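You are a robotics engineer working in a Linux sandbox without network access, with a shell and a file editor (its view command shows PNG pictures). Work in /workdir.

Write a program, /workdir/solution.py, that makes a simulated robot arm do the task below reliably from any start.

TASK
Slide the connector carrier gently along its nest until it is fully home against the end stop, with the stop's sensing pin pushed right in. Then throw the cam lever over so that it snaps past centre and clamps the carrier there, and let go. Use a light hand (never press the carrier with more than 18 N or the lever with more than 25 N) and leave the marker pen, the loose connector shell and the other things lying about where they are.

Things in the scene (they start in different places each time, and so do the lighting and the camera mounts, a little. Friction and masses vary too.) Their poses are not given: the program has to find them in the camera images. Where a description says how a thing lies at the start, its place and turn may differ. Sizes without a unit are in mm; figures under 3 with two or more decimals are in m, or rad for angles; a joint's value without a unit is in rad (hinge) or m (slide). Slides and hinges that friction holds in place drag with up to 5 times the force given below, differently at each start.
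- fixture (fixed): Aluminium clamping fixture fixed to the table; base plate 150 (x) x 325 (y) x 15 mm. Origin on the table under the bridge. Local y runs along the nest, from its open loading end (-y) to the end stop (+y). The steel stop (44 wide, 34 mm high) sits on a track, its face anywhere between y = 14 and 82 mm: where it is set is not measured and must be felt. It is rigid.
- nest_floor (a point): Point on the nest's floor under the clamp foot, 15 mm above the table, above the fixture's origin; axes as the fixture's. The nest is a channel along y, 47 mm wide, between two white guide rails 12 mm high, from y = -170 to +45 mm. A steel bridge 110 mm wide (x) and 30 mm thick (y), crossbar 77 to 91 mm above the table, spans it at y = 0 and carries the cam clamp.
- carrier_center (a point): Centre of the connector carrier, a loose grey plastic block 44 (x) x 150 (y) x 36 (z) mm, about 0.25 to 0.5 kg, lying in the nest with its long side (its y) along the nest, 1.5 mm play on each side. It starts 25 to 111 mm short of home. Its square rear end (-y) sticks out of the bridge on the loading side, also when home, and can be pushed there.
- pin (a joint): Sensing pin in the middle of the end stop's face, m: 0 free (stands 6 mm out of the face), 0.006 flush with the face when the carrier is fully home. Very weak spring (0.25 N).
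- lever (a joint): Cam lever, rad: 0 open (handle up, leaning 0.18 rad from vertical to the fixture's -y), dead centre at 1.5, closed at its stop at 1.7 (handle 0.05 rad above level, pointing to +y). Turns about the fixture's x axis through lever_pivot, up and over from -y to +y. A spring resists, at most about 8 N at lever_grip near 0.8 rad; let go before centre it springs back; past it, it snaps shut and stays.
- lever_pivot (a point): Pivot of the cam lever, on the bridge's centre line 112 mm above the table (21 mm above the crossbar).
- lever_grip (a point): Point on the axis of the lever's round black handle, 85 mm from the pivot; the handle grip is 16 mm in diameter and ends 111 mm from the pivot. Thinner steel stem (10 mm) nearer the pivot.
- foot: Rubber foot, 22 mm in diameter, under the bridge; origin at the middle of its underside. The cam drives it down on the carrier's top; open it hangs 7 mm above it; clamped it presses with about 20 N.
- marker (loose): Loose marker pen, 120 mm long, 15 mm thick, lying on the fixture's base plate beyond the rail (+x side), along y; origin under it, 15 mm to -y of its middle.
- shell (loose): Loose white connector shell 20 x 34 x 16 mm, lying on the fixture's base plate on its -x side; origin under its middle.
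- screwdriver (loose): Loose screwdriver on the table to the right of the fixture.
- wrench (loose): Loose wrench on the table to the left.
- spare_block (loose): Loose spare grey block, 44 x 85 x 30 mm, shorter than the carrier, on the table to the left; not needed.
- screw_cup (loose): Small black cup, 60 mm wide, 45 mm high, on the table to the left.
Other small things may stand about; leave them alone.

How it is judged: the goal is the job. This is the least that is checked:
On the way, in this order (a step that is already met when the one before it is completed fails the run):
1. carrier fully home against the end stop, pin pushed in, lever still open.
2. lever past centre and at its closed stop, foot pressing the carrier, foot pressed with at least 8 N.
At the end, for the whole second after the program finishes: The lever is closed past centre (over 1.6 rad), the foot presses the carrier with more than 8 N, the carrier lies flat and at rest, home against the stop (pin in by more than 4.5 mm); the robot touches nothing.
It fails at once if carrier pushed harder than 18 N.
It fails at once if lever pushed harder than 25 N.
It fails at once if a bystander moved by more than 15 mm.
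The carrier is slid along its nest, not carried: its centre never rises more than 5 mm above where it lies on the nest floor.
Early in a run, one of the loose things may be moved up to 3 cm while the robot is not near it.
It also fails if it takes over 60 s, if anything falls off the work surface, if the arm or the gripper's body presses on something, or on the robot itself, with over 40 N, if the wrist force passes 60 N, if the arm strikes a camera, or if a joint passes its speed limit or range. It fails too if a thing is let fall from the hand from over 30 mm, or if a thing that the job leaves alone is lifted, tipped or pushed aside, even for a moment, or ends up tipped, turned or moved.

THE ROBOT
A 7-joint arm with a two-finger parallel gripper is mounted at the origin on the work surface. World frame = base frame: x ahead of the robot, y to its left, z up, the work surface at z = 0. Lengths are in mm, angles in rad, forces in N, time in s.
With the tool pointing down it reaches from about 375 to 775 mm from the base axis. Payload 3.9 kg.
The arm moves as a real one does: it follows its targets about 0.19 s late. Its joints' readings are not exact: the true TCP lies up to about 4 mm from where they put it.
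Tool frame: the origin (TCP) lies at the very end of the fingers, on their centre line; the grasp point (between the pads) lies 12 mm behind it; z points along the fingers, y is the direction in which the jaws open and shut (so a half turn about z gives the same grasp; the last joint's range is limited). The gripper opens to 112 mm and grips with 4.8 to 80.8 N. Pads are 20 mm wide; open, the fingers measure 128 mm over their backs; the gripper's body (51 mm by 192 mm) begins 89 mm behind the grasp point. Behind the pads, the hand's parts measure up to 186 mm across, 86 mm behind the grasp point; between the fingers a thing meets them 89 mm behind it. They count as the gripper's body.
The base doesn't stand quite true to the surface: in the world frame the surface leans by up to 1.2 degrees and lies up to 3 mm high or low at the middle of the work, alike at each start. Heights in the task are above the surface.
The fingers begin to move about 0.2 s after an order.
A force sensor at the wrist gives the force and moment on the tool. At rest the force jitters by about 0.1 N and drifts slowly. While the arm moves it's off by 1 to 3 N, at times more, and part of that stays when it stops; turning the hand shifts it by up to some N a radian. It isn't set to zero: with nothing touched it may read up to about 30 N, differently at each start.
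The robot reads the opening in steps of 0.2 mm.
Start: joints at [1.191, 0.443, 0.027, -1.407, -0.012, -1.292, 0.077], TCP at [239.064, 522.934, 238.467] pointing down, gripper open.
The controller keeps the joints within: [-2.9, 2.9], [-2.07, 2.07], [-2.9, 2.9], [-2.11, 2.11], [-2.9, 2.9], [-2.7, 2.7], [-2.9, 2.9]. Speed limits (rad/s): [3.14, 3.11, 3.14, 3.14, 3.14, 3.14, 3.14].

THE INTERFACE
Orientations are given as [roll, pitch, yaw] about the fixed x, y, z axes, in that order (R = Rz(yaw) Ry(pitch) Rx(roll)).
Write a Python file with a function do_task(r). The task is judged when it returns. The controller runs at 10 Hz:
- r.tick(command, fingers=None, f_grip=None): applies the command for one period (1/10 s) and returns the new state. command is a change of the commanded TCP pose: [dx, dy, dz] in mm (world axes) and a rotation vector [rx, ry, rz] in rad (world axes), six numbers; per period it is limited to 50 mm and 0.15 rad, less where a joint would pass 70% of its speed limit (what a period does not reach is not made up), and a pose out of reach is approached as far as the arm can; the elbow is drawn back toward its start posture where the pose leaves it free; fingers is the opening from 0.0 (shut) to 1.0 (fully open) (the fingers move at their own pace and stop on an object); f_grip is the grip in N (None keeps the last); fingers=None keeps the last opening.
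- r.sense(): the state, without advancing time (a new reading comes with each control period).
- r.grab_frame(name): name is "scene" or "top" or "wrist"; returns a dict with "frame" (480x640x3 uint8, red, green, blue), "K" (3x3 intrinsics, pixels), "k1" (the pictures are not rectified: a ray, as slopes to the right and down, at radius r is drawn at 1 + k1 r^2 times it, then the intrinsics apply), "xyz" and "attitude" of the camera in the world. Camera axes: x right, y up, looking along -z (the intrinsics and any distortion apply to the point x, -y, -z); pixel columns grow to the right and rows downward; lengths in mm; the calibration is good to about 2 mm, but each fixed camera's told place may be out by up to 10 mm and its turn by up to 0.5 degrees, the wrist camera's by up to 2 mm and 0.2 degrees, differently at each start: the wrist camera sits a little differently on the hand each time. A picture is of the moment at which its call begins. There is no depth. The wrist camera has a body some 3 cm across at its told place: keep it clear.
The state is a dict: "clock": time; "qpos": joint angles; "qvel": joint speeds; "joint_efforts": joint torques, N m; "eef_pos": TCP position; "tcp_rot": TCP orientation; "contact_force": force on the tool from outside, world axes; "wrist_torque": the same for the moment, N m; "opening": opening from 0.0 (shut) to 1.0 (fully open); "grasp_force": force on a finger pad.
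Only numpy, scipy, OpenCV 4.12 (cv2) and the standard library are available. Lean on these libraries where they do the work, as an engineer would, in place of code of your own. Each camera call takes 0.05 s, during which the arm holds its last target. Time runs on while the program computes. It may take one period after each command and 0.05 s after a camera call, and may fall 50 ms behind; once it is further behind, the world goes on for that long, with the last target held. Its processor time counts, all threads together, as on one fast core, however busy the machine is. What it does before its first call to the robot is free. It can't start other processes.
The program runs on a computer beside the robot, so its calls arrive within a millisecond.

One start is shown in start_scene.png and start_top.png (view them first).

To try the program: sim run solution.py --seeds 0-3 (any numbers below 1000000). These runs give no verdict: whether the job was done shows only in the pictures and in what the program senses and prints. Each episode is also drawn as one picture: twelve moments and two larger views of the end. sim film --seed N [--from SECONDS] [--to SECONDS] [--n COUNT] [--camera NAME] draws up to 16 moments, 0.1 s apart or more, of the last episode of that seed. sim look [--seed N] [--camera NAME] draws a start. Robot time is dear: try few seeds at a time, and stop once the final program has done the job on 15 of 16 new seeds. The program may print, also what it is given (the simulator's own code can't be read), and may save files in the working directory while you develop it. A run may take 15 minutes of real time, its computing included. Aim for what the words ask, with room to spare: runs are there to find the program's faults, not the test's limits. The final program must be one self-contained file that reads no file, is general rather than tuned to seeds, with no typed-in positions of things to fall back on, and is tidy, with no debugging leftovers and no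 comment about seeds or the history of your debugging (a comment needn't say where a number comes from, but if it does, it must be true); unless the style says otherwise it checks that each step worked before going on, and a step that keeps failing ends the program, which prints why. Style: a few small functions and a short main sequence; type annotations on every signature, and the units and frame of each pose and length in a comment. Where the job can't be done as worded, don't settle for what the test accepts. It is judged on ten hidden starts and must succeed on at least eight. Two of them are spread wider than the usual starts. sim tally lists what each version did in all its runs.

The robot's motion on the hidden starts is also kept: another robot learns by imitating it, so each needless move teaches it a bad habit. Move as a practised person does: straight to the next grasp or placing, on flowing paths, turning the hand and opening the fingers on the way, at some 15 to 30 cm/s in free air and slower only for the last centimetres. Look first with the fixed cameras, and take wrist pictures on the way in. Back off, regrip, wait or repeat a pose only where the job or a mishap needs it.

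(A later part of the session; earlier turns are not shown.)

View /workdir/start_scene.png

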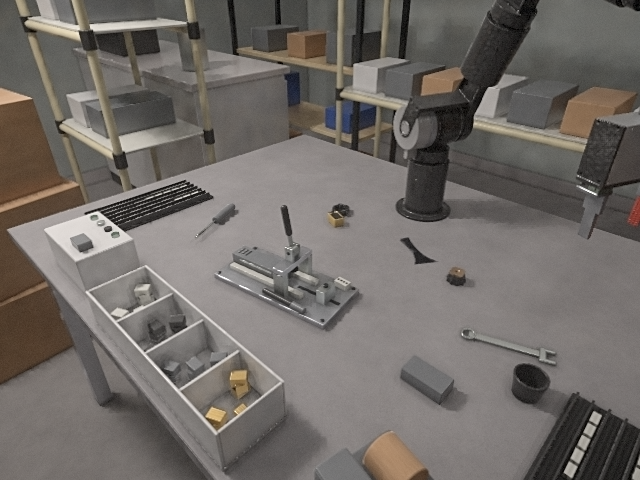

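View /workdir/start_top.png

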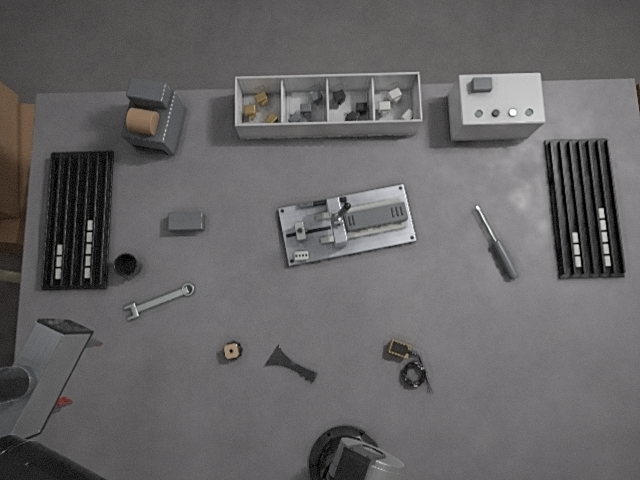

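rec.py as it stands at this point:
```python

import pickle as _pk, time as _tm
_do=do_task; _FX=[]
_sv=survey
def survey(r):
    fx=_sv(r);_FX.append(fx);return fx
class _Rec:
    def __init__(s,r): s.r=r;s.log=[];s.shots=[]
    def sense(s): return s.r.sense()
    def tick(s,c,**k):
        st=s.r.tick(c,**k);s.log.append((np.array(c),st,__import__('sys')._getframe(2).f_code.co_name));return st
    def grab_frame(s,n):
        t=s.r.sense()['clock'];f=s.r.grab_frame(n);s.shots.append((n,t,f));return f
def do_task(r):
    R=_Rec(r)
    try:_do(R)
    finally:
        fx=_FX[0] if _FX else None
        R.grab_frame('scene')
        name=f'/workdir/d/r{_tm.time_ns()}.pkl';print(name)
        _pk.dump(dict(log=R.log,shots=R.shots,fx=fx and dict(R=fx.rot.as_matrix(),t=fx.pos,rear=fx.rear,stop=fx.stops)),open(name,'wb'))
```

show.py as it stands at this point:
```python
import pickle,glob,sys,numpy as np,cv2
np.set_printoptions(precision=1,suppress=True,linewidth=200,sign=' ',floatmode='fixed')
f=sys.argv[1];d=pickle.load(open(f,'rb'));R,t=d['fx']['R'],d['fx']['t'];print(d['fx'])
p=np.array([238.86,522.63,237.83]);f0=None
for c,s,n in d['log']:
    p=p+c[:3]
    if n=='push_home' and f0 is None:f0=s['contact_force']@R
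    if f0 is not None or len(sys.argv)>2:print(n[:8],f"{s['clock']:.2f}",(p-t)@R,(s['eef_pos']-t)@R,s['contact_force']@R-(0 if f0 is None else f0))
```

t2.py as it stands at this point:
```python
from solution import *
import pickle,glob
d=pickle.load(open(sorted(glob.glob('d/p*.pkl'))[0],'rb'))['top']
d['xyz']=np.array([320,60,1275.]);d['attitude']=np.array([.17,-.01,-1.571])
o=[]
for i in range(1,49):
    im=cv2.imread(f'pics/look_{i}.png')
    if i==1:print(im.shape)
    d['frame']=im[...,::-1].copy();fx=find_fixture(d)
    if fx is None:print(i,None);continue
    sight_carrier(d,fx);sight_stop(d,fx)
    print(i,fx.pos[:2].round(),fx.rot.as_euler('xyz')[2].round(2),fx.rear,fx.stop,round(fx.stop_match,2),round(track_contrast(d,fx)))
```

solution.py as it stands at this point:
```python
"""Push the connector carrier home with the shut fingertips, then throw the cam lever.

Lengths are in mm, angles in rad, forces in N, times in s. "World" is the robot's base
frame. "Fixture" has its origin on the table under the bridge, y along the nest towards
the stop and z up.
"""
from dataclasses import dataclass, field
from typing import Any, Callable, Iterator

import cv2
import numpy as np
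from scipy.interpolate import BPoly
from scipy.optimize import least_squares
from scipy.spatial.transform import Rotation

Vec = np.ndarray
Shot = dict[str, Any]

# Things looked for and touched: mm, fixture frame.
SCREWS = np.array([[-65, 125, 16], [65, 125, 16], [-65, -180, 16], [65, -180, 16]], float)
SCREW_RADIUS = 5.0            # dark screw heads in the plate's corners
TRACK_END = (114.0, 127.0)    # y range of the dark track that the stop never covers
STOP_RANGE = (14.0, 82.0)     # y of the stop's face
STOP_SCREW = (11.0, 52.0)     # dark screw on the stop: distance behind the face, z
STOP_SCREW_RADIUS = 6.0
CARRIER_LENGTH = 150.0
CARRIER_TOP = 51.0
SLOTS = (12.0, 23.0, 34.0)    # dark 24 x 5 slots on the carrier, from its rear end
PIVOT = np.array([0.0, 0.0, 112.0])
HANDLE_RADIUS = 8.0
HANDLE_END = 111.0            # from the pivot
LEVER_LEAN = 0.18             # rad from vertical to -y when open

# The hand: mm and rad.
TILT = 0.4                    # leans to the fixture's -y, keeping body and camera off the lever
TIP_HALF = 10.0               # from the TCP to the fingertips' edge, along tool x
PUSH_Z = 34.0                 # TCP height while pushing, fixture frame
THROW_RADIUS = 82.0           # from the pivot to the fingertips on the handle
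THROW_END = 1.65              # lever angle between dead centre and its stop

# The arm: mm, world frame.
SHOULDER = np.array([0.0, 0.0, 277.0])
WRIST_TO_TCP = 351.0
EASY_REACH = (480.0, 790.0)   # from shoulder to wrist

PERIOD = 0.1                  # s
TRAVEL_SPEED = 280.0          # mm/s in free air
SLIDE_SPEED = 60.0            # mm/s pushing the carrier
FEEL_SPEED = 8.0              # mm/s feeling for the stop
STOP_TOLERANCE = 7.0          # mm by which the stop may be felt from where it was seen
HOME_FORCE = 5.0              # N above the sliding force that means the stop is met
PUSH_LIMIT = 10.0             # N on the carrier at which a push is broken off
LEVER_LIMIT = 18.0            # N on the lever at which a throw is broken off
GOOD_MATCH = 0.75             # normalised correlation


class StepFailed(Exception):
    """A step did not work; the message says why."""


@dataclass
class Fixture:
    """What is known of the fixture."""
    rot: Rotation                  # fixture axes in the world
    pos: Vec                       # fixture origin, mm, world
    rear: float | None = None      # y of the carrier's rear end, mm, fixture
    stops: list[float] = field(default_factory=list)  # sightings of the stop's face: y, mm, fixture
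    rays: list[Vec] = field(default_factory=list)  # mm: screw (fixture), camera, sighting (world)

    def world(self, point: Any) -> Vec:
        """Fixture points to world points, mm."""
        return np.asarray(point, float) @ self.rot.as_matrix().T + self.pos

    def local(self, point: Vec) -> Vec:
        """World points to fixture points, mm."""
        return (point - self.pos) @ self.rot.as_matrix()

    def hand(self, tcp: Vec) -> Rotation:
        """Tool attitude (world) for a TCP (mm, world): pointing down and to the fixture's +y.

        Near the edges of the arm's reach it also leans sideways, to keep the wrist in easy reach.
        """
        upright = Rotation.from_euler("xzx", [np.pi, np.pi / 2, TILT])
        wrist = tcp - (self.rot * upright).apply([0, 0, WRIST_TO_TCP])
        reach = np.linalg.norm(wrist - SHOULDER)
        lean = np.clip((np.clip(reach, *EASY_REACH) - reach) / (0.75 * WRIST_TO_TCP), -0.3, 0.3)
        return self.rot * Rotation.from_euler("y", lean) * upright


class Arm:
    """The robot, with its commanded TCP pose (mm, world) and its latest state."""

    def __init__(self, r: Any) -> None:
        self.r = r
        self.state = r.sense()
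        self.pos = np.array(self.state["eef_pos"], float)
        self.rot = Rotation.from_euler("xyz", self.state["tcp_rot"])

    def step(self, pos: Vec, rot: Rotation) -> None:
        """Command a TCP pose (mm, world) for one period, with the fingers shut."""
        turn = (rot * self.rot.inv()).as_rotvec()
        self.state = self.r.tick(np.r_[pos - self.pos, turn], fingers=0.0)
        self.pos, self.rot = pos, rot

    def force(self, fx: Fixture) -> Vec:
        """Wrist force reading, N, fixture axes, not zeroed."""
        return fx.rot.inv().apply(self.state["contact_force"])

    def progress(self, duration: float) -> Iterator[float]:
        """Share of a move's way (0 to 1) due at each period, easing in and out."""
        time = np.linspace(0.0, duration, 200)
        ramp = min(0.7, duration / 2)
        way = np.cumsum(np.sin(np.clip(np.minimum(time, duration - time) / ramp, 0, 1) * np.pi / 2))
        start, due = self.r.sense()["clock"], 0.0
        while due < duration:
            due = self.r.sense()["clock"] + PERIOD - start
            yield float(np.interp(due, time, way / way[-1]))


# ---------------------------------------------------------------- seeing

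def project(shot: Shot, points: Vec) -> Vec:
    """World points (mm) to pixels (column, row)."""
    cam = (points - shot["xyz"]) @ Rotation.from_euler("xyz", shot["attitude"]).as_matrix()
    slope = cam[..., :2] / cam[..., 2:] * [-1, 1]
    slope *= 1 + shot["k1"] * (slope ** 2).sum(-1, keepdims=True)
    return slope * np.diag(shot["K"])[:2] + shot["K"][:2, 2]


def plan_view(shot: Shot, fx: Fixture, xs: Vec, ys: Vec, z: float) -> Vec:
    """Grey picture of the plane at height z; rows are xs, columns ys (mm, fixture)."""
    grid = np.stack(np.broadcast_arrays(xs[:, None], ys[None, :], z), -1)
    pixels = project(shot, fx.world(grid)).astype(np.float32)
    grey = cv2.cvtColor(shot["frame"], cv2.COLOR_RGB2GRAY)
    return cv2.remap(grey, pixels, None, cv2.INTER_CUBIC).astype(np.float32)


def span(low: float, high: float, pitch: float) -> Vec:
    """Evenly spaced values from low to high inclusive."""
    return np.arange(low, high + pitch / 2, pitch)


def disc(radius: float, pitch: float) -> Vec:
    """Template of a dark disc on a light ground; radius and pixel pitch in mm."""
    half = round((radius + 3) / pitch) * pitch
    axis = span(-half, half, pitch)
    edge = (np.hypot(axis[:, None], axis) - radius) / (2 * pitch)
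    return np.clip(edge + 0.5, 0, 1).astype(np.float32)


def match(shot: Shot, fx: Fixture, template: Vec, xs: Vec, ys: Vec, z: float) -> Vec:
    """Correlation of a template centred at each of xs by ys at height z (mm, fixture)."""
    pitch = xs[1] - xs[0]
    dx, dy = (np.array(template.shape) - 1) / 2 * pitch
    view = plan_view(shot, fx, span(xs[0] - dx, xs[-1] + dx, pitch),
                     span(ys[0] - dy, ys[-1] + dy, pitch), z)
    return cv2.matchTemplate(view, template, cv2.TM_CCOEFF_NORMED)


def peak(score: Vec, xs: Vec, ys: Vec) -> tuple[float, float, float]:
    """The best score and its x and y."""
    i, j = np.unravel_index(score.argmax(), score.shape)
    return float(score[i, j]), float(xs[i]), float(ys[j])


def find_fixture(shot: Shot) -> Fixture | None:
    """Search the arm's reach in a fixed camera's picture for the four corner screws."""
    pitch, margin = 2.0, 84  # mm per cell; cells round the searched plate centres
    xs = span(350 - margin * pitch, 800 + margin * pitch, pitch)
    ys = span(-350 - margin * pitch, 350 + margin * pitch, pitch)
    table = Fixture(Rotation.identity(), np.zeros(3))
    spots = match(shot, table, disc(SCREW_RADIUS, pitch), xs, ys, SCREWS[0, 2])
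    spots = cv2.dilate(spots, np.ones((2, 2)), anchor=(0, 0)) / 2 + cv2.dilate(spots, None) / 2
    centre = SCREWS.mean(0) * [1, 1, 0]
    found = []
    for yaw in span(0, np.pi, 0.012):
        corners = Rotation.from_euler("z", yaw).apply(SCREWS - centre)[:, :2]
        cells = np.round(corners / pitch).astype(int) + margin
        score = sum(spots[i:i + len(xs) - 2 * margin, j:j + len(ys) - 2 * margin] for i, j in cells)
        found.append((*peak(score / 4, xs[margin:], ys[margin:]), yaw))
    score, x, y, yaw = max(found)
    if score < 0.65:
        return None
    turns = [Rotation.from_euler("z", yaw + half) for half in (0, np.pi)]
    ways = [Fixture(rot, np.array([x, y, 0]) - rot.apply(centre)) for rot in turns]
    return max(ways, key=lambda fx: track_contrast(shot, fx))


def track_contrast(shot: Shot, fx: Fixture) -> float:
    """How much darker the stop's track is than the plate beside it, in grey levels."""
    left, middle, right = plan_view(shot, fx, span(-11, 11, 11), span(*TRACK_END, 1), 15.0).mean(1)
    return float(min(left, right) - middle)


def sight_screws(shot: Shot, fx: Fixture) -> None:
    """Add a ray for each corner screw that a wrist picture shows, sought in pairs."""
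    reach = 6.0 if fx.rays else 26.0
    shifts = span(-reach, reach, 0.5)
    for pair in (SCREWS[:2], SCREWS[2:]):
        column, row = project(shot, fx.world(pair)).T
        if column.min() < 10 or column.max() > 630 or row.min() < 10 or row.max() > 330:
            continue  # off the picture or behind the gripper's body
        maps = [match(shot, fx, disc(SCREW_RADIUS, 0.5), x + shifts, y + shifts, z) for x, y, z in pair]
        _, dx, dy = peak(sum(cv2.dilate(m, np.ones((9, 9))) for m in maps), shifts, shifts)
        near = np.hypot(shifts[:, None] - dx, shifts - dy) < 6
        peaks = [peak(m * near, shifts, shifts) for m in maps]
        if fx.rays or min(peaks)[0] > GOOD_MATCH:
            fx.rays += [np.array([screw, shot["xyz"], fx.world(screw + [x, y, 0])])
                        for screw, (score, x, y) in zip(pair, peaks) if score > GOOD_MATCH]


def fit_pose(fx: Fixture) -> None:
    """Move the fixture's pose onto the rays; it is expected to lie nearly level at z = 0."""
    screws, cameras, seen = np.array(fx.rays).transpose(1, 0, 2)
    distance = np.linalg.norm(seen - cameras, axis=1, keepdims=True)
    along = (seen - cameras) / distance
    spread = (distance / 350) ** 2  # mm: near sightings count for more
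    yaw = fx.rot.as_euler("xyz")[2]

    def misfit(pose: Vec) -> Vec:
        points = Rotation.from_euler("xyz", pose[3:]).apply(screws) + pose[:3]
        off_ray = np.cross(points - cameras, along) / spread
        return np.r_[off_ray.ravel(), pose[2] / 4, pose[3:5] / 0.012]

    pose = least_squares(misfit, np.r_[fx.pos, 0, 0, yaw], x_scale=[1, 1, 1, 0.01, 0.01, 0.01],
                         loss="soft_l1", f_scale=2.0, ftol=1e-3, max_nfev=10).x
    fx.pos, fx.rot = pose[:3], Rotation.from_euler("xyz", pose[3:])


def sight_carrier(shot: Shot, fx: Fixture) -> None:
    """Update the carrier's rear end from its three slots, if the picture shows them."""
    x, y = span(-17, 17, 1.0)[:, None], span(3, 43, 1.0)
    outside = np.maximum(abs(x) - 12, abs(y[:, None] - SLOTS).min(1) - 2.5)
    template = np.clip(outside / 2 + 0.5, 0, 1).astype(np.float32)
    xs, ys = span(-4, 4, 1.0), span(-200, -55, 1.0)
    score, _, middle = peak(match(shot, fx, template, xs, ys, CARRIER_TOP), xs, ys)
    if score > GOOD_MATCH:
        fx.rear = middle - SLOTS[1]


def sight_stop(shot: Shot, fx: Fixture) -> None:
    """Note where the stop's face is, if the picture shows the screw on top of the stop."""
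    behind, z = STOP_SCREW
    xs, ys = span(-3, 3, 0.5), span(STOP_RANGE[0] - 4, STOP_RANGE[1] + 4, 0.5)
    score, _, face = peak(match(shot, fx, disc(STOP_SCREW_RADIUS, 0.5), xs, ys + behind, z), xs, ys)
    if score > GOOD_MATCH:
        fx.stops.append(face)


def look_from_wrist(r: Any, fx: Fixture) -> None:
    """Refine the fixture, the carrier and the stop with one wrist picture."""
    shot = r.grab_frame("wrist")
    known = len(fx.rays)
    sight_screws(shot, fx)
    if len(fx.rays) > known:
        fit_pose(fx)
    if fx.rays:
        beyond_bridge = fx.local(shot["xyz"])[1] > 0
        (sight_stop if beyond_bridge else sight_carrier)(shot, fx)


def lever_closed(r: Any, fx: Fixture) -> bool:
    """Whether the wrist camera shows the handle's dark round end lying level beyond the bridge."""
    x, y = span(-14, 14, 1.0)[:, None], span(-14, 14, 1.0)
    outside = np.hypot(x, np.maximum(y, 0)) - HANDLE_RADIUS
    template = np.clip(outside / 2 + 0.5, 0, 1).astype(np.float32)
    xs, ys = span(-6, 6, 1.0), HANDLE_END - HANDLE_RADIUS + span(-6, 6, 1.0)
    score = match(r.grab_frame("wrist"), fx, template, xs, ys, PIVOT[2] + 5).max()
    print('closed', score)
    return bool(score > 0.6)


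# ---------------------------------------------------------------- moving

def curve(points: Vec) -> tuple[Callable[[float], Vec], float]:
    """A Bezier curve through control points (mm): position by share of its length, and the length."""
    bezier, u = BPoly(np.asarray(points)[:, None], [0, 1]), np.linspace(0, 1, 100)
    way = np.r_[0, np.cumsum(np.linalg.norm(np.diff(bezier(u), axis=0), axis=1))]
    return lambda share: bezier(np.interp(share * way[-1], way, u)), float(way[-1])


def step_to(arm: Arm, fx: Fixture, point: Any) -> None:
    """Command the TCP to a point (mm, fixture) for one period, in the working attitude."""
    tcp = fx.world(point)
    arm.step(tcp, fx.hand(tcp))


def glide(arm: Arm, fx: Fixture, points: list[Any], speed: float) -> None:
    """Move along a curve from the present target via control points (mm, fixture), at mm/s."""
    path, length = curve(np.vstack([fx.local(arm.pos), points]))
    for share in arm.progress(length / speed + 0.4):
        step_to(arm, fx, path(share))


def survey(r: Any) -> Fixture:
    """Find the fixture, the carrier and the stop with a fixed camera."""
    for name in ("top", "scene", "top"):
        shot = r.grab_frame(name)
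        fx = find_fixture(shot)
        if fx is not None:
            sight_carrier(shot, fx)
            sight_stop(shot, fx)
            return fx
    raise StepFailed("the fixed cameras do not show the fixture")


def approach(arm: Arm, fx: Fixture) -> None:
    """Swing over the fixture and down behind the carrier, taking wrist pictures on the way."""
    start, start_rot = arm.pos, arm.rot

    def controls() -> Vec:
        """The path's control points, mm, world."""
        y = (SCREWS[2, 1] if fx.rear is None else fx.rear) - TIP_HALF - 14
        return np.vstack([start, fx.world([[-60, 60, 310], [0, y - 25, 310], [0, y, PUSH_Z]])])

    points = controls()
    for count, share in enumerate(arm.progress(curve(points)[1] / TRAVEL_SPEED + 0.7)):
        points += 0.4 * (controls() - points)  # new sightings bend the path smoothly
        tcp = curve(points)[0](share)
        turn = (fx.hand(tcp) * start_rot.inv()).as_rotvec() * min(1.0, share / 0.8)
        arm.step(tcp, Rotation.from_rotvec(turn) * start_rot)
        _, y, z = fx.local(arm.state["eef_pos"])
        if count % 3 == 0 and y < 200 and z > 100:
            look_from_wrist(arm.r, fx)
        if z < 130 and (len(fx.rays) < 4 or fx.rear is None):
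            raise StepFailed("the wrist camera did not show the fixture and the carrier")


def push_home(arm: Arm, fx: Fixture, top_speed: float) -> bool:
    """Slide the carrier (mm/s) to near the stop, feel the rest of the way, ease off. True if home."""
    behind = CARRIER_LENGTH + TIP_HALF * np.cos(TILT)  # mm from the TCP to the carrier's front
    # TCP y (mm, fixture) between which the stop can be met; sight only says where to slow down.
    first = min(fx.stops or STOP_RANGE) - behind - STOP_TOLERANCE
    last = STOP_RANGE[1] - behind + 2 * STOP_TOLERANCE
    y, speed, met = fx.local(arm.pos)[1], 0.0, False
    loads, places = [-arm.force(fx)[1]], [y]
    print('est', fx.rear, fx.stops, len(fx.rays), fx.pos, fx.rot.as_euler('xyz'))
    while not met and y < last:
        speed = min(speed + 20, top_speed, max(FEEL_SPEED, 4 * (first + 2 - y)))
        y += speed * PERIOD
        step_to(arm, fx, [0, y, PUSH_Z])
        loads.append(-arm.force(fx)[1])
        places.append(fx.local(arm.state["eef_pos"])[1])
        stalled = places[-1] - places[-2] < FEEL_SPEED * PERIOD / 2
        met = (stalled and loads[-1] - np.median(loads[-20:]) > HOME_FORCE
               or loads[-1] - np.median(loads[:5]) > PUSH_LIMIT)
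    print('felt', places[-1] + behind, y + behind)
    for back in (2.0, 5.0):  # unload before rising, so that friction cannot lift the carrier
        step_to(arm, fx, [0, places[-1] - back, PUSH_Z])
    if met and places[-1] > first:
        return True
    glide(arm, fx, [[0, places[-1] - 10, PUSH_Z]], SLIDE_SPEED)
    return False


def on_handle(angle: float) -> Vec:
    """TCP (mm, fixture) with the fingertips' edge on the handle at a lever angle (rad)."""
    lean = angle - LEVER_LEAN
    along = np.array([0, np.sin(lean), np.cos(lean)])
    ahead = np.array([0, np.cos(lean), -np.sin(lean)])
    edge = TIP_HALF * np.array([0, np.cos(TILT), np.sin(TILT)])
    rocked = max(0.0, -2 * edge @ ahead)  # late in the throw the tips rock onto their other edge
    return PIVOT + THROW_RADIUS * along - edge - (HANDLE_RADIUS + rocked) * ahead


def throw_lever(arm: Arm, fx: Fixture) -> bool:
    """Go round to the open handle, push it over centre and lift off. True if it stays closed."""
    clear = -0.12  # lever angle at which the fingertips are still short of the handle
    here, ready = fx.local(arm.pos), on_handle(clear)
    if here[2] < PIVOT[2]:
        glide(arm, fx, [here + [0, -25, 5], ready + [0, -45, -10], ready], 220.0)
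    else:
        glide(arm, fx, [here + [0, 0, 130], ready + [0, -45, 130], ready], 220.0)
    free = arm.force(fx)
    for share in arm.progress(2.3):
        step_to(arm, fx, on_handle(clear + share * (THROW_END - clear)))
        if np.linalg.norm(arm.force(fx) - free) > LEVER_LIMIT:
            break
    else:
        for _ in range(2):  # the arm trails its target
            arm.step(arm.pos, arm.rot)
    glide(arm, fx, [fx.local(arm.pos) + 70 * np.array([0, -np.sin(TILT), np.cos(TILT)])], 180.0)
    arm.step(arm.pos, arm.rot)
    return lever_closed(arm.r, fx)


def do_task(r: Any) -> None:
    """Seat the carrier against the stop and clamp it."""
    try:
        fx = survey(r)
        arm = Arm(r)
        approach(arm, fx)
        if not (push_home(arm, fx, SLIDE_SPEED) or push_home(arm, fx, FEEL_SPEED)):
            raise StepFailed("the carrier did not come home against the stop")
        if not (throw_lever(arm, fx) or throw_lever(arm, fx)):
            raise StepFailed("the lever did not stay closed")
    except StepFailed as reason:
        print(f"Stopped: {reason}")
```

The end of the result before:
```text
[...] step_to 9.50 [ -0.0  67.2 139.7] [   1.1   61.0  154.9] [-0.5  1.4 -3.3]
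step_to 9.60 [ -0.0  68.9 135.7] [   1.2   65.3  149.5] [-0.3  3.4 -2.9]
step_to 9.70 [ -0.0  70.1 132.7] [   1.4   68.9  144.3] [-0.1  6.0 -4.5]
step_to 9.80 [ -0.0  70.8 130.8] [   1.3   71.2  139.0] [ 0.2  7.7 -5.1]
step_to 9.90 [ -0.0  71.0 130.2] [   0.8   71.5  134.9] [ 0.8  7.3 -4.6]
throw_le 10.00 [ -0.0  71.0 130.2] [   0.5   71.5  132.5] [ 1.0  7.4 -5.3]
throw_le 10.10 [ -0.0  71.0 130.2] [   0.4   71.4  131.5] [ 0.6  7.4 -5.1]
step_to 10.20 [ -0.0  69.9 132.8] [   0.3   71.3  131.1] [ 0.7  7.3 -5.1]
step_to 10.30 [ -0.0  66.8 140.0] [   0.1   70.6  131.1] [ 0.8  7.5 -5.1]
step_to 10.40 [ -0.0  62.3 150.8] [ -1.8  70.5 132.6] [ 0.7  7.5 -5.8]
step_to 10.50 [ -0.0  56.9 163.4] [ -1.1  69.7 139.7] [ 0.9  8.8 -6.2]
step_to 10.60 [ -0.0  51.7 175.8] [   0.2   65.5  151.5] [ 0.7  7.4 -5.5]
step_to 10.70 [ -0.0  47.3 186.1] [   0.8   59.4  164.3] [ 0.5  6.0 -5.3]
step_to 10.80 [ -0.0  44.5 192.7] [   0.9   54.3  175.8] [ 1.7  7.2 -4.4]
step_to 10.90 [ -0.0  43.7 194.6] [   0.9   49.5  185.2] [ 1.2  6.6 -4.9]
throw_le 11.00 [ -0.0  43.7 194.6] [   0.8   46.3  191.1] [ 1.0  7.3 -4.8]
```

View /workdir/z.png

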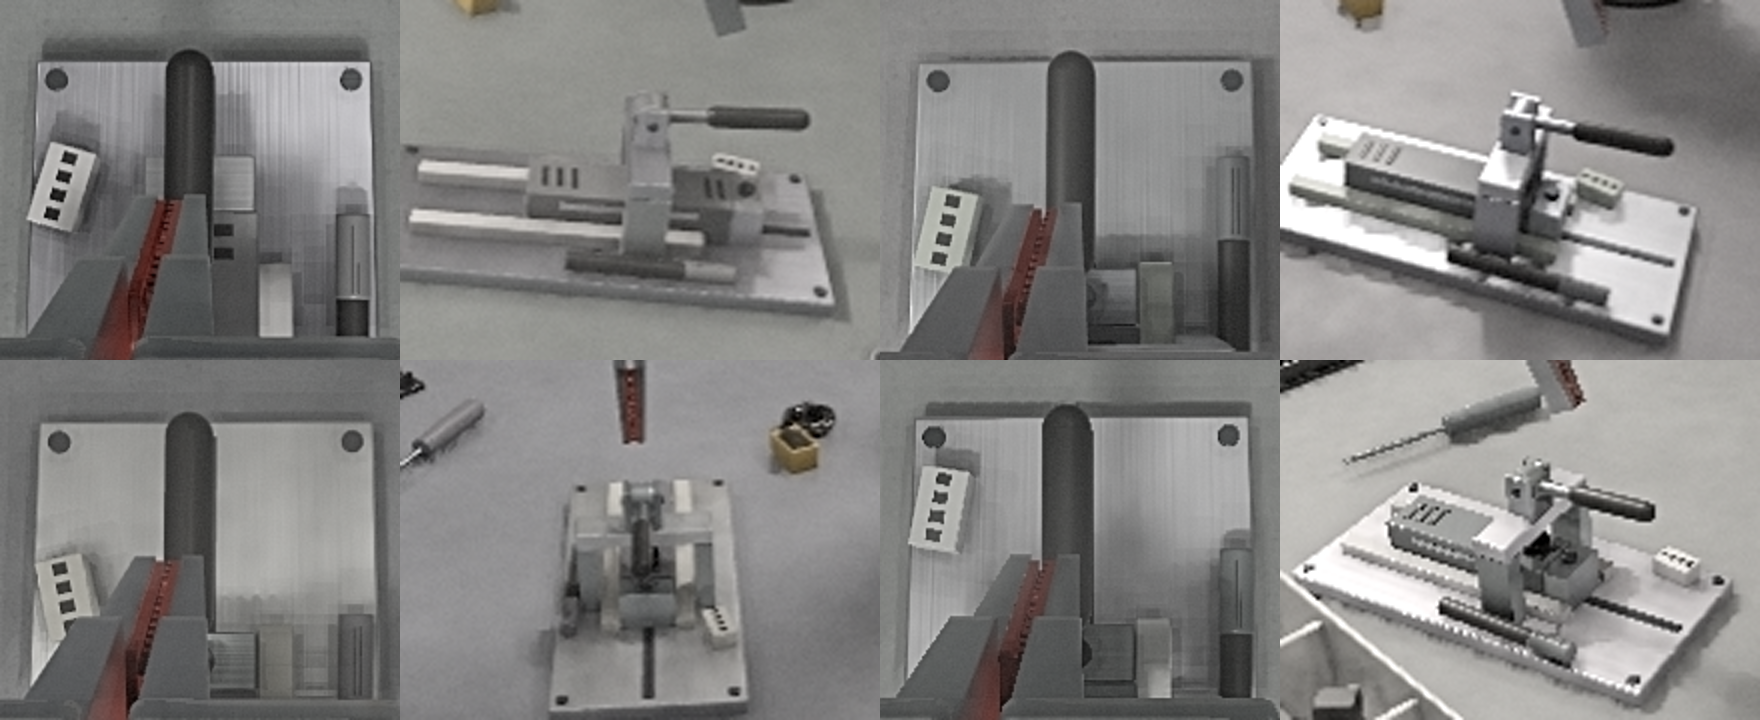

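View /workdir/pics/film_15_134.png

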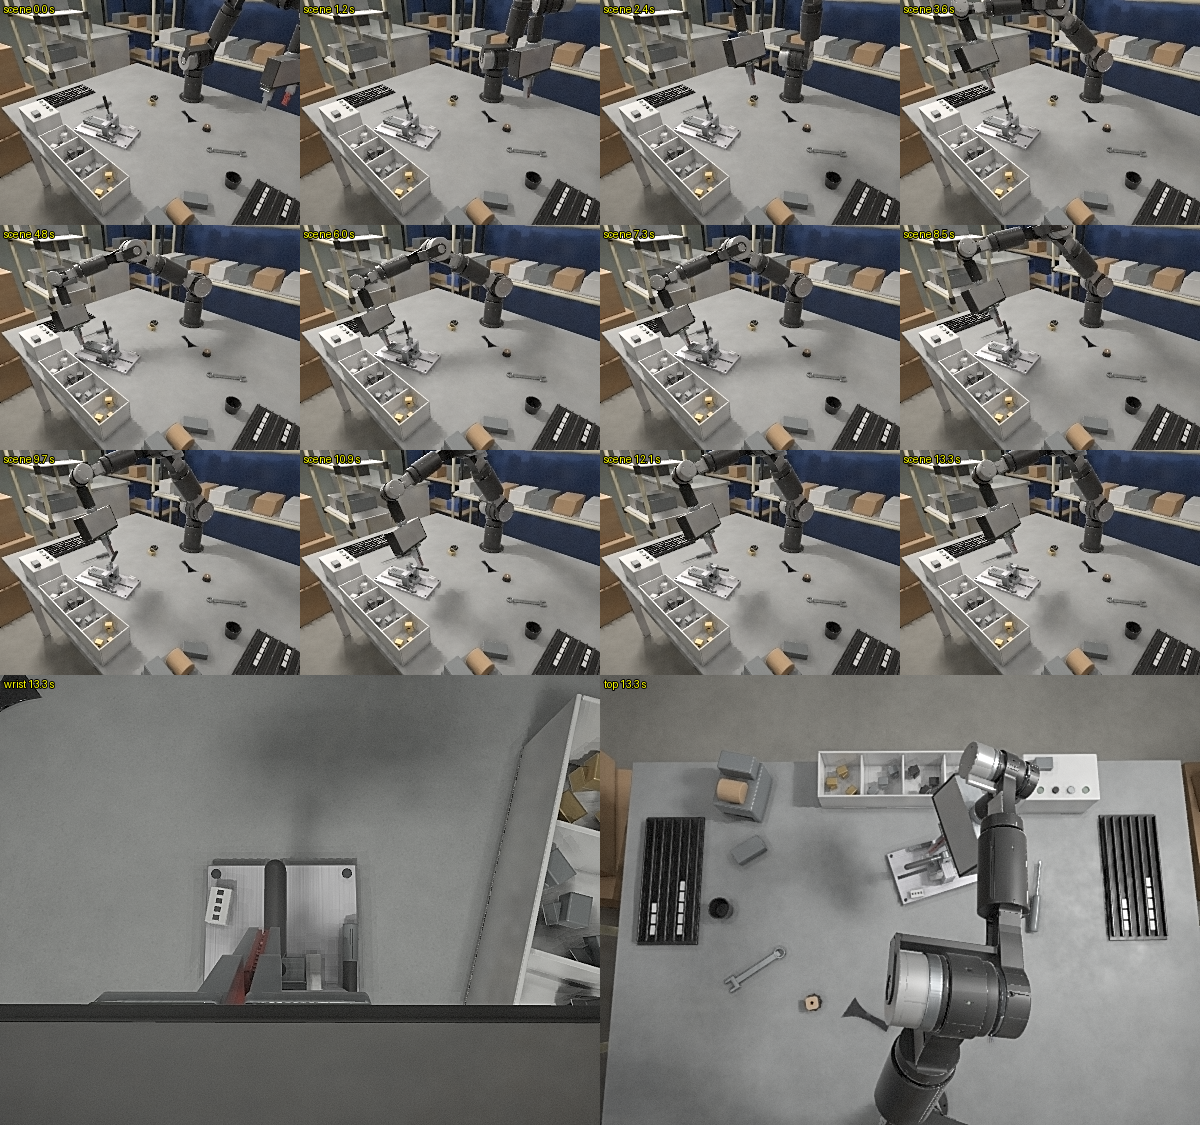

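```bash
cd /workdir; python3 - <<'E'
s=open('solution.py').read()
s=s.replace("reach = 6.0 if fx.rays else 26.0","reach = 12.0 if fx.rays else 32.0  # mm by which the pose known so far may be out")
s=s.replace('''            break
    else:
        for _ in range(2):  # the arm trails its target
            arm.step(arm.pos, arm.rot)
''','''            break
''')
open('solution.py','w').write(s)
E
sed -i "s/_getframe(2).f_code.co_name/_getframe(3).f_code.co_name/" rec.py
cat > inj.py <<'E'

_tl=throw_lever;_n=[0]
def throw_lever(a,f):
    global THROW_END
    _n[0]+=1;THROW_END=1.2 if _n[0]==1 else 1.65
    return _tl(a,f)
_ph=push_home
def push_home(a,f,v):
    global HOME_FORCE
    f.stops=[f.stops[0]-15];return _ph(a,f,v)
E
cat solution.py inj.py rec.py > dev.py; sim run dev.py --seeds 101; python3 show.py $(ls d/r*.pkl|tail -1) | awk 'NR%2==0'; sed "s/n=='push_home'/s['clock']>4.6/" show.py > s2.py;  python3 s2.py d/r1799226175108031696.pkl
```

```text
seed 101: ran (20.0 s)
  peaks (forces smoothed over 0.04 s; joint_speed as a share of its limit): {'wrist_N': 11.34, 'joint_speed': 0.27}
  printed:
    est -174.0 [63.5] 12 [682.9283651   80.02887823   1.99403842] [-0.00437572 -0.00175405  0.06688911]
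    felt 78.16718901579357 81.58722616045227
    closed 0.31918937
    closed 0.85717666
    /workdir/d/r1799226237414475882.pkl
seed 101 drawn, picture: /workdir/pics/film_16_101.png
1 run
       [ 0.1,  1.0,  0.0],
push_hom 4.25 [   0.0 -195.9   34.0] [   1.3 -198.2   39.7] [ 0.0  0.0  0.0]
push_hom 4.45 [   0.0 -185.9   34.0] [   0.1 -194.6   34.1] [ 0.2  0.1 -0.5]
push_hom 4.65 [   0.0 -173.9   34.0] [  -2.3 -188.1   30.0] [ 0.3 -0.7 -0.0]
push_hom 4.85 [   0.0 -161.9   34.0] [  -0.7 -175.1   33.1] [-0.3 -0.7 -0.3]
push_hom 5.05 [   0.0 -149.9   34.0] [  -0.0 -161.3   34.3] [ 0.3 -1.5 -1.0]
push_hom 5.25 [   0.0 -137.9   34.0] [   0.2 -148.9   34.6] [ 0.0 -1.1 -1.0]
push_hom 5.45 [   0.0 -125.9   34.0] [   0.3 -136.8   34.6] [-0.1 -1.6 -1.1]
push_hom 5.65 [   0.0 -113.9   34.0] [   0.3 -124.8   34.6] [ 0.4 -0.9 -0.9]
push_hom 5.85 [   0.0 -105.5   34.0] [   0.3 -113.2   34.7] [ 0.5 -0.5 -1.1]
push_hom 6.05 [   0.0 -102.4   34.0] [   0.3 -105.1   34.8] [-0.4 -0.4 -0.7]
push_hom 6.25 [   0.0 -100.8   34.0] [   0.3 -102.5   34.7] [-0.1 -0.8 -0.3]
push_hom 6.45 [  0.0 -99.2  34.0] [   0.2 -100.7   34.7] [ 0.6 -1.6 -0.2]
push_hom 6.65 [  0.0 -97.6  34.0] [  0.3 -98.9  34.7] [ 0.3 -1.2  0.3]
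push_hom 6.85 [  0.0 -96.0  34.0] [  0.2 -97.3  34.7] [ 0.1 -1.0  0.2]
push_hom 7.05 [  0.0 -94.4  34.0] [  0.2 -95.7  34.6] [ 0.3 -0.9 -0.1]
push_hom 7.25 [  0.0 -92.8  34.0] [  0.2 -94.0  34.6] [-0.0 -1.1  0.2]
push_hom 7.45 [  0.0 -91.2  34.0] [  0.2 -92.4  34.6] [-0.2 -0.9 -0.5]
push_hom 7.65 [  0.0 -89.6  34.0] [  0.2 -90.8  34.6] [-0.3 -1.2 -0.6]
push_hom 7.85 [  0.0 -88.0  34.0] [  0.2 -89.2  34.6] [ 0.0 -0.8 -0.2]
push_hom 8.05 [  0.0 -86.4  34.0] [  0.2 -87.6  34.6] [-0.2 -0.7 -0.3]
push_hom 8.25 [  0.0 -84.8  34.0] [  0.2 -86.0  34.6] [ 0.3 -1.1 -0.3]
push_hom 8.45 [  0.0 -83.2  34.0] [  0.3 -84.5  34.6] [ 0.5 -1.2 -0.5]
push_hom 8.65 [  0.0 -81.6  34.0] [  0.2 -82.9  34.6] [ 0.2 -1.2 -0.5]
push_hom 8.85 [  0.0 -80.0  34.0] [  0.2 -81.3  34.6] [ 0.1 -1.8 -0.7]
push_hom 9.05 [  0.0 -78.4  34.0] [  0.3 -81.2  34.6] [ 0.3 -4.8 -0.2]
push_hom 9.25 [  0.0 -83.0  34.0] [  0.4 -81.0  34.6] [-0.0 -6.7 -0.1]
glide 9.45 [  0.0 -88.9  35.3] [  0.4 -81.0  34.5] [-0.0 -5.8  0.8]
glide 9.65 [  0.0 -95.8  56.8] [ -0.6 -83.3  38.3] [-0.2  0.3 -0.7]
glide 9.85 [  0.0 -92.2  96.2] [ -0.4 -92.2  60.5] [-1.1 -0.6  1.2]
glide 10.05 [  0.0 -79.3 139.4] [  0.4 -92.4 100.5] [-0.7  0.2  0.4]
glide 10.25 [  0.0 -59.8 172.1] [  0.3 -83.2 141.6] [ 0.7 -0.2 -0.5]
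glide 10.45 [  0.0 -42.9 183.6] [  0.7 -60.4 171.6] [ 0.2 -0.6  1.8]
throw_le 10.65 [  0.0 -40.4 184.4] [  0.4 -44.3 182.7] [ 0.2  0.1 -0.4]
throw_le 10.85 [  0.0 -35.4 186.2] [  0.5 -40.2 184.8] [ 0.3 -0.2 -0.0]
throw_le 11.05 [  0.0 -26.2 188.7] [  0.9 -34.8 187.8] [-0.2 -0.2 -0.5]
throw_le 11.25 [  0.0 -14.5 190.3] [  0.6 -25.6 190.6] [ 0.9 -2.9  1.0]
throw_le 11.45 [  0.0  -2.4 190.2] [  0.5 -14.4 191.7] [ 1.2 -3.8  5.0]
throw_le 11.65 [   0.0    9.6  188.3] [  0.5  -2.1 191.3] [ 0.3 -5.0  6.9]
throw_le 11.85 [   0.0   21.2  184.7] [   0.7   10.1  189.8] [ 0.2 -5.0  8.0]
throw_le 12.05 [   0.0   32.1  179.4] [   0.7   21.8  186.2] [ 1.1 -5.8  7.2]
throw_le 12.25 [   0.0   42.1  172.6] [   0.8   32.9  181.6] [ 1.1 -6.9  6.0]
throw_le 12.45 [   0.0   50.0  165.4] [   1.0   42.5  176.6] [ 1.3 -9.5  1.4]
throw_le 12.65 [   0.0   54.9  159.8] [   1.1   49.3  172.0] [  0.7 -10.9   0.7]
throw_le 12.85 [   0.0   56.5  157.8] [   1.2   54.2  167.2] [ 0.9 -9.8  1.8]
glide 13.05 [   0.0   55.4  160.5] [   1.1   56.0  165.3] [ 0.8 -9.6  1.0]
glide 13.25 [   0.0   47.7  178.5] [   0.7   56.3  165.8] [ 3.0 -6.3  0.5]
glide 13.45 [   0.0   37.2  203.5] [ -1.4  52.9 178.4] [ 2.0 -6.6 -0.1]
glide 13.65 [   0.0   30.0  220.4] [ -2.3  42.6 200.7] [ 1.1 -6.2 -0.6]
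throw_le 13.85 [   0.0   29.2  222.3] [ -0.7  36.5 217.7] [ 0.6 -3.1  1.7]
glide 14.10 [   0.0   28.9  233.5] [ -0.6  32.0 223.6] [-2.2 -2.2  2.4]
glide 14.30 [   0.0   24.3  263.7] [ -0.2  30.5 237.7] [-0.1  0.2 -0.6]
glide 14.50 [   0.0    0.6  299.3] [   0.3   23.2  268.3] [ 0.2  1.5 -0.6]
glide 14.70 [  0.0 -40.6 284.6] [  1.0  -2.7 298.1] [-1.4  0.7  2.0]
glide 14.90 [  0.0 -51.5 239.7] [  1.6 -36.0 284.9] [ 0.2  1.0  1.9]
glide 15.10 [  0.0 -46.9 203.7] [  1.0 -48.8 241.4] [ 1.2 -0.3  0.7]
glide 15.30 [  0.0 -41.6 185.7] [  0.5 -48.9 207.8] [ 0.3  0.6 -0.1]
throw_le 15.50 [  0.0 -40.1 184.5] [  0.2 -45.7 189.8] [ 0.8  0.5 -0.4]
throw_le 15.70 [  0.0 -33.4 186.9] [  0.3 -40.3 186.2] [ 0.4 -0.4 -0.3]
throw_le 15.90 [  0.0 -20.9 189.7] [ -0.1 -31.9 184.8] [-0.6 -0.4  0.4]
throw_le 16.10 [  0.0  -5.2 190.4] [ -0.2 -19.8 186.7] [-0.1 -3.2 -3.0]
throw_le 16.30 [   0.0   10.9  188.0] [ -0.1  -5.8 189.0] [-0.1 -4.6 -3.5]
throw_le 16.50 [   0.0   26.2  182.5] [   0.1    9.8  187.3] [-1.4 -6.3 -1.1]
throw_le 16.70 [   0.0   40.1  174.1] [   0.4   24.9  182.8] [-1.3 -7.6  3.2]
throw_le 16.90 [   0.0   52.1  163.1] [   0.7   38.0  176.3] [-1.6 -8.6  2.4]
throw_le 17.10 [   0.0   61.7  150.1] [   1.2   48.6  169.1] [-2.6 -9.6  3.3]
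throw_le 17.30 [   0.0   67.2  139.7] [   1.2   59.5  157.7] [-2.3 -7.3  3.2]
throw_le 17.50 [   0.0   70.1  132.7] [   1.2   66.3  147.5] [-1.3 -5.2  2.0]
throw_le 17.70 [   0.0   71.0  130.2] [   1.3   71.0  139.2] [ 0.3 -1.4  1.0]
glide 17.90 [   0.0   66.8  140.1] [   0.5   72.7  133.7] [-0.0  0.5 -0.3]
glide 18.10 [   0.0   56.9  163.4] [ -2.7  70.8 137.7] [-0.0  0.3 -1.3]
glide 18.30 [   0.0   47.3  186.1] [ -0.5  58.3 162.7] [-0.1 -0.1  0.5]
glide 18.50 [   0.0   43.7  194.7] [   0.5   46.4  185.7] [ 0.5 -0.5  0.4]
{'R': array([[ 1.0, -0.3, -0.0],
       [ 0.3,  1.0,  0.0],
       [ 0.0, -0.0,  1.0]]), 't': array([636.3, -80.8,   1.6]), 'rear': -165.0, 'stop': [21.0, 19.5]}
step_to 4.70 [   0.0 -187.0   34.0] [   0.9 -188.6   37.9] [ 0.0  0.0  0.0]
step_to 4.80 [   0.0 -183.0   34.0] [   0.9 -187.5   36.1] [ 0.3 -0.7  0.7]
step_to 4.90 [   0.0 -177.0   34.0] [  -0.6 -186.5   34.4] [ 0.8  0.4  0.7]
step_to 5.00 [   0.0 -171.0   34.0] [  -2.6 -184.6   32.0] [ 0.1 -0.6  0.5]
step_to 5.10 [   0.0 -165.0   34.0] [  -2.2 -179.1   29.7] [-0.2 -0.3 -0.7]
step_to 5.20 [   0.0 -159.0   34.0] [  -1.2 -171.9   30.3] [-0.2 -0.6 -0.7]
step_to 5.30 [   0.0 -153.3   34.0] [  -0.3 -164.9   32.1] [ 0.0 -0.3 -0.1]
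step_to 5.40 [   0.0 -149.8   34.0] [   0.3 -158.5   33.5] [ 0.4 -0.7  0.4]
step_to 5.50 [   0.0 -147.8   34.0] [   0.7 -153.3   34.2] [ 0.3 -0.8 -0.5]
step_to 5.60 [   0.0 -146.6   34.0] [   0.7 -149.9   34.5] [-0.0 -0.5 -0.3]
step_to 5.70 [   0.0 -145.8   34.0] [   0.5 -147.8   34.5] [-0.1 -0.6 -0.2]
step_to 5.80 [   0.0 -145.0   34.0] [   0.4 -146.6   34.6] [-0.3 -1.3 -0.7]
step_to 5.90 [   0.0 -144.2   34.0] [   0.2 -145.7   34.6] [ 0.1 -0.6 -0.6]
step_to 6.00 [   0.0 -143.4   34.0] [   0.2 -144.9   34.6] [ 0.0 -0.7 -0.5]
step_to 6.10 [   0.0 -142.6   34.0] [   0.2 -144.0   34.6] [ 0.3 -0.9 -0.8]
step_to 6.20 [   0.0 -141.8   34.0] [   0.2 -143.2   34.6] [ 0.0 -1.1 -0.7]
step_to 6.30 [   0.0 -141.0   34.0] [   0.3 -142.3   34.6] [-0.1 -0.9 -0.8]
step_to 6.40 [   0.0 -140.2   34.0] [   0.3 -141.5   34.6] [ 0.1 -0.9 -0.7]
step_to 6.50 [   0.0 -139.4   34.0] [   0.3 -140.7   34.6] [-0.3 -0.9 -1.1]
step_to 6.60 [   0.0 -138.6   34.0] [   0.3 -139.8   34.6] [-0.3 -0.9 -0.5]
step_to 6.70 [   0.0 -137.8   34.0] [   0.2 -139.6   34.6] [ 0.4 -3.0 -1.2]
step_to 6.80 [   0.0 -137.0   34.0] [   0.1 -139.6   34.6] [ 0.6 -4.9 -1.3]
step_to 6.90 [   0.0 -136.2   34.0] [   0.0 -139.5   34.7] [ 0.7 -6.9 -1.0]
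step_to 7.00 [   0.0 -141.4   34.0] [  -0.1 -139.4   34.7] [ 0.6 -8.1 -1.4]
step_to 7.10 [   0.0 -144.4   34.0] [   0.4 -139.2   34.8] [  1.4 -12.1  -2.1]
step_to 7.20 [   0.0 -147.1   35.4] [   0.5 -139.4   35.0] [ 0.3 -6.5 -2.0]
step_to 7.30 [   0.0 -148.9   43.7] [   0.6 -139.8   35.4] [-0.2  0.3 -0.6]
step_to 7.40 [   0.0 -145.6   57.0] [   0.9 -141.7   38.6] [ 0.0  0.6 -0.5]
step_to 7.50 [   0.0 -138.4   73.6] [   1.0 -143.8   47.0] [ 0.3  0.0 -0.8]
step_to 7.60 [   0.0 -128.3   92.3] [  -0.2 -142.2   60.9] [ 0.8  1.4  0.5]
step_to 7.70 [   0.0 -115.9  111.8] [  -1.8 -138.9   78.3] [-0.2  0.1  0.6]
step_to 7.80 [   0.0 -102.1  131.1] [  -0.8 -129.1   97.4] [-0.4 -0.9 -0.5]
step_to 7.90 [  0.0 -87.6 148.7] [   0.4 -114.9  116.3] [-0.7  0.8  0.7]
step_to 8.00 [  0.0 -73.3 163.5] [  1.7 -99.3 134.3] [-0.6  1.2  0.1]
step_to 8.10 [  0.0 -60.2 174.4] [  2.5 -84.0 151.0] [-0.7  0.2  0.9]
step_to 8.20 [  0.0 -49.6 181.0] [  3.0 -69.7 165.3] [ 0.4  0.4  0.8]
step_to 8.30 [  0.0 -42.8 183.7] [  1.6 -57.6 175.6] [ 0.3  0.4  0.7]
step_to 8.40 [  0.0 -41.1 184.1] [ -0.1 -48.4 181.6] [-0.7  0.8  0.7]
step_to 8.50 [  0.0 -40.1 184.5] [ -0.0 -43.5 184.1] [ 0.3  0.3 -0.1]
step_to 8.60 [  0.0 -37.5 185.5] [ -0.1 -41.1 184.6] [-0.1 -0.2  0.1]
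step_to 8.70 [  0.0 -33.4 186.9] [ -0.2 -39.2 184.8] [-0.4 -0.4  0.1]
step_to 8.80 [  0.0 -27.7 188.4] [ -0.1 -36.2 185.7] [ 0.3 -0.1  0.1]
step_to 8.90 [  0.0 -20.9 189.7] [ -0.0 -31.8 187.3] [-0.6 -0.3 -0.6]
step_to 9.00 [  0.0 -13.3 190.4] [  0.1 -26.9 188.7] [ 0.6 -2.3 -1.2]
step_to 9.10 [  0.0  -5.2 190.4] [  0.1 -20.5 190.0] [ 0.6 -3.2 -0.2]
step_to 9.20 [   0.0    2.9  189.6] [  0.1 -13.0 190.8] [ 0.4 -4.5  0.8]
step_to 9.30 [   0.0   10.9  188.0] [  0.2  -5.1 190.8] [ 0.5 -5.3  1.9]
step_to 9.40 [   0.0   18.7  185.6] [   0.2    2.6  190.2] [-0.0 -6.9  2.4]
step_to 9.50 [   0.0   26.2  182.5] [   0.3   10.2  188.8] [-0.7 -7.0  3.5]
step_to 9.60 [   0.0   33.4  178.7] [   0.3   17.7  186.6] [-0.5 -8.2  4.0]
step_to 9.70 [   0.0   40.1  174.1] [   0.3   25.1  183.7] [-0.5 -6.8  6.6]
step_to 9.80 [   0.0   46.4  168.9] [   0.4   32.4  180.0] [-0.2 -7.0  7.7]
step_to 9.90 [   0.0   52.1  163.2] [   0.5   39.3  175.7] [-0.4 -6.2  8.5]
step_to 10.00 [   0.0   57.2  156.8] [   0.5   45.8  170.6] [-0.9 -5.9  9.4]
step_to 10.10 [   0.0   61.7  150.1] [   0.8   51.8  164.9] [-0.1 -4.6  8.0]
step_to 10.20 [   0.0   64.9  144.4] [   0.8   57.1  158.5] [-0.6 -5.0  5.8]
step_to 10.30 [   0.0   67.2  139.8] [   0.8   61.1  152.7] [-0.6 -5.1  4.0]
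step_to 10.40 [   0.0   68.9  135.8] [   0.7   63.9  148.0] [-0.6 -5.3  3.2]
step_to 10.50 [   0.0   70.1  132.7] [   0.7   66.0  144.3] [-0.7 -4.6  1.7]
step_to 10.60 [   0.0   70.8  130.8] [   0.9   68.5  141.5] [-0.8 -2.4  1.9]
step_to 10.70 [   0.0   71.0  130.2] [   0.9   70.9  137.7] [-0.1 -0.6  0.5]
step_to 10.80 [   0.0   71.0  130.2] [   0.8   72.3  134.1] [ 0.1  0.2 -0.5]
throw_le 10.90 [   0.0   71.0  130.2] [   0.6   72.2  132.2] [-0.2 -0.2  0.2]
throw_le 11.00 [   0.0   71.0  130.2] [   0.4   71.8  131.4] [ 0.1  0.2  0.3]
step_to 11.10 [   0.0   69.9  132.8] [   0.3   71.6  131.1] [-0.1  0.0  0.3]
step_to 11.20 [   0.0   66.8  140.1] [   0.3   71.4  131.1] [ 0.1  0.1  0.3]
step_to 11.30 [   0.0   62.3  150.8] [ -0.5  71.6 133.1] [-0.3 -0.1 -0.2]
step_to 11.40 [   0.0   56.9  163.4] [   0.1   70.0  139.3] [ 0.7 -0.0 -1.0]
step_to 11.50 [   0.0   51.7  175.8] [   0.2   64.9  149.5] [ 0.6  0.6 -0.8]
step_to 11.60 [   0.0   47.3  186.1] [ -0.1  57.2 162.7] [-0.0 -0.7  0.4]
step_to 11.70 [   0.0   44.5  192.8] [   0.3   51.6  175.6] [ 0.0  0.4  1.0]
step_to 11.80 [   0.0   43.7  194.7] [   0.5   47.6  185.6] [-0.2  0.2 -0.0]
throw_le 11.90 [   0.0   43.7  194.7] [   0.5   45.3  191.4] [-0.1 -0.1 -0.4]
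```

```bash
cd /workdir; python3 - <<'E'
import re
s=open('solution.py').read()
s=re.sub(r"    print\('(est|felt|closed)'.*\n","",s)
s=s.replace("HOME_FORCE = 5.0 ","HOME_FORCE = 4.0 ")
s=s.replace("for back in (2.0, 5.0):","for back in (0.0, 2.0, 5.0):")
s=s.replace("here + [0, -25, 5]","here + [0, -35, 10]")
s=s.replace('''    return lambda share: bezier(np.interp(share * way[-1], way, u)), float(way[-1])
''','''
    def position(share: float) -> Vec:
        return bezier(np.interp(share * way[-1], way, u))

    return position, float(way[-1])
''')
s=s.replace("    return max(ways, key=lambda fx: track_contrast(shot, fx))","    return ways[np.argmax([track_contrast(shot, fx) for fx in ways])]")
s=s.replace('''        print(f"Stopped: {reason}")
''','''        print(f"Stopped: {reason}")
    else:
        print("Done: the carrier was felt home and the lever was seen closed.")
''')
s=s.replace('''    if here[2] < PIVOT[2]:
''','''    if here[2] < PIVOT[2]:  # up from the carrier
''').replace('''    else:
        glide(arm, fx, [here + [0, 0, 130]''','''    else:  # back over the top after a throw that failed
        glide(arm, fx, [here + [0, 0, 130]''')
s=s.replace('''    arm.step(arm.pos, arm.rot)
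    return lever''','''    arm.step(arm.pos, arm.rot)  # the arm trails its target
    return lever''')
s=s.replace("    spots = cv2.dilate(spots, np.ones((2, 2)), anchor=(0, 0)) / 2 + cv2.dilate(spots, None) / 2\n","    spots = cv2.dilate(spots, None)  # allow each screw a cell of slack\n")
s=s.replace('''    return bool(score > 0.6)''','''    return bool(score > FAIR_MATCH)''').replace("if score < 0.65:","if score < FAIR_MATCH:")
s=s.replace("GOOD_MATCH = 0.75             # normalised correlation","GOOD_MATCH = 0.75             # normalised correlations\nFAIR_MATCH = 0.62")
s=s.replace("# TCP y (mm, fixture) between which the stop can be met; sight only says where to slow down.","# TCP y (mm, fixture) between which the stop may be met; the slow part begins at the first.")
open('solution.py','w').write(s)
E
cat > t3.py <<'E'
from solution import *
import pickle,glob
np.set_printoptions(precision=2,suppress=True)
for f in sorted(glob.glob('d/r*.pkl')):
    d=pickle.load(open(f,'rb'));sh=d['shots'][0][2];fx=find_fixture(sh);sight_carrier(sh,fx);sight_stop(sh,fx)
    print(fx.pos-d['fx']['t'],round(fx.rot.as_euler('xyz')[2]-Rotation.from_matrix(d['fx']['R']).as_euler('xyz')[2],3),fx.rear,d['fx']['rear'],fx.stops,d['fx']['stop'])
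E
python3 t3.py; sed -i 's/fx.stop,round(fx.stop_match,2)/fx.stops/' t2.py; python3 t2.py | head -50 | column -c 200
```

```text
[ 6.53  0.62 -1.33] -0.035 -162.0 -161.0 [76.0] 76.0
[-3.05  2.91  1.82] -0.003 -162.0 -163.0 [66.0] [65.0, 65.0]
[-7.01 -0.26  0.14] -0.009 -167.0 -167.0 [] []
[-18.02  -3.36  -1.33] 0.005 -174.0 -175.0 [] []
[ -4.74 -15.04  -1.62] 0.005 -165.0 -165.0 [21.0] [21.0, 19.5]
[-0.91 -4.6  -1.99] 0.005 -172.0 -174.0 [78.5] [63.5]
bash: column: command not found
```

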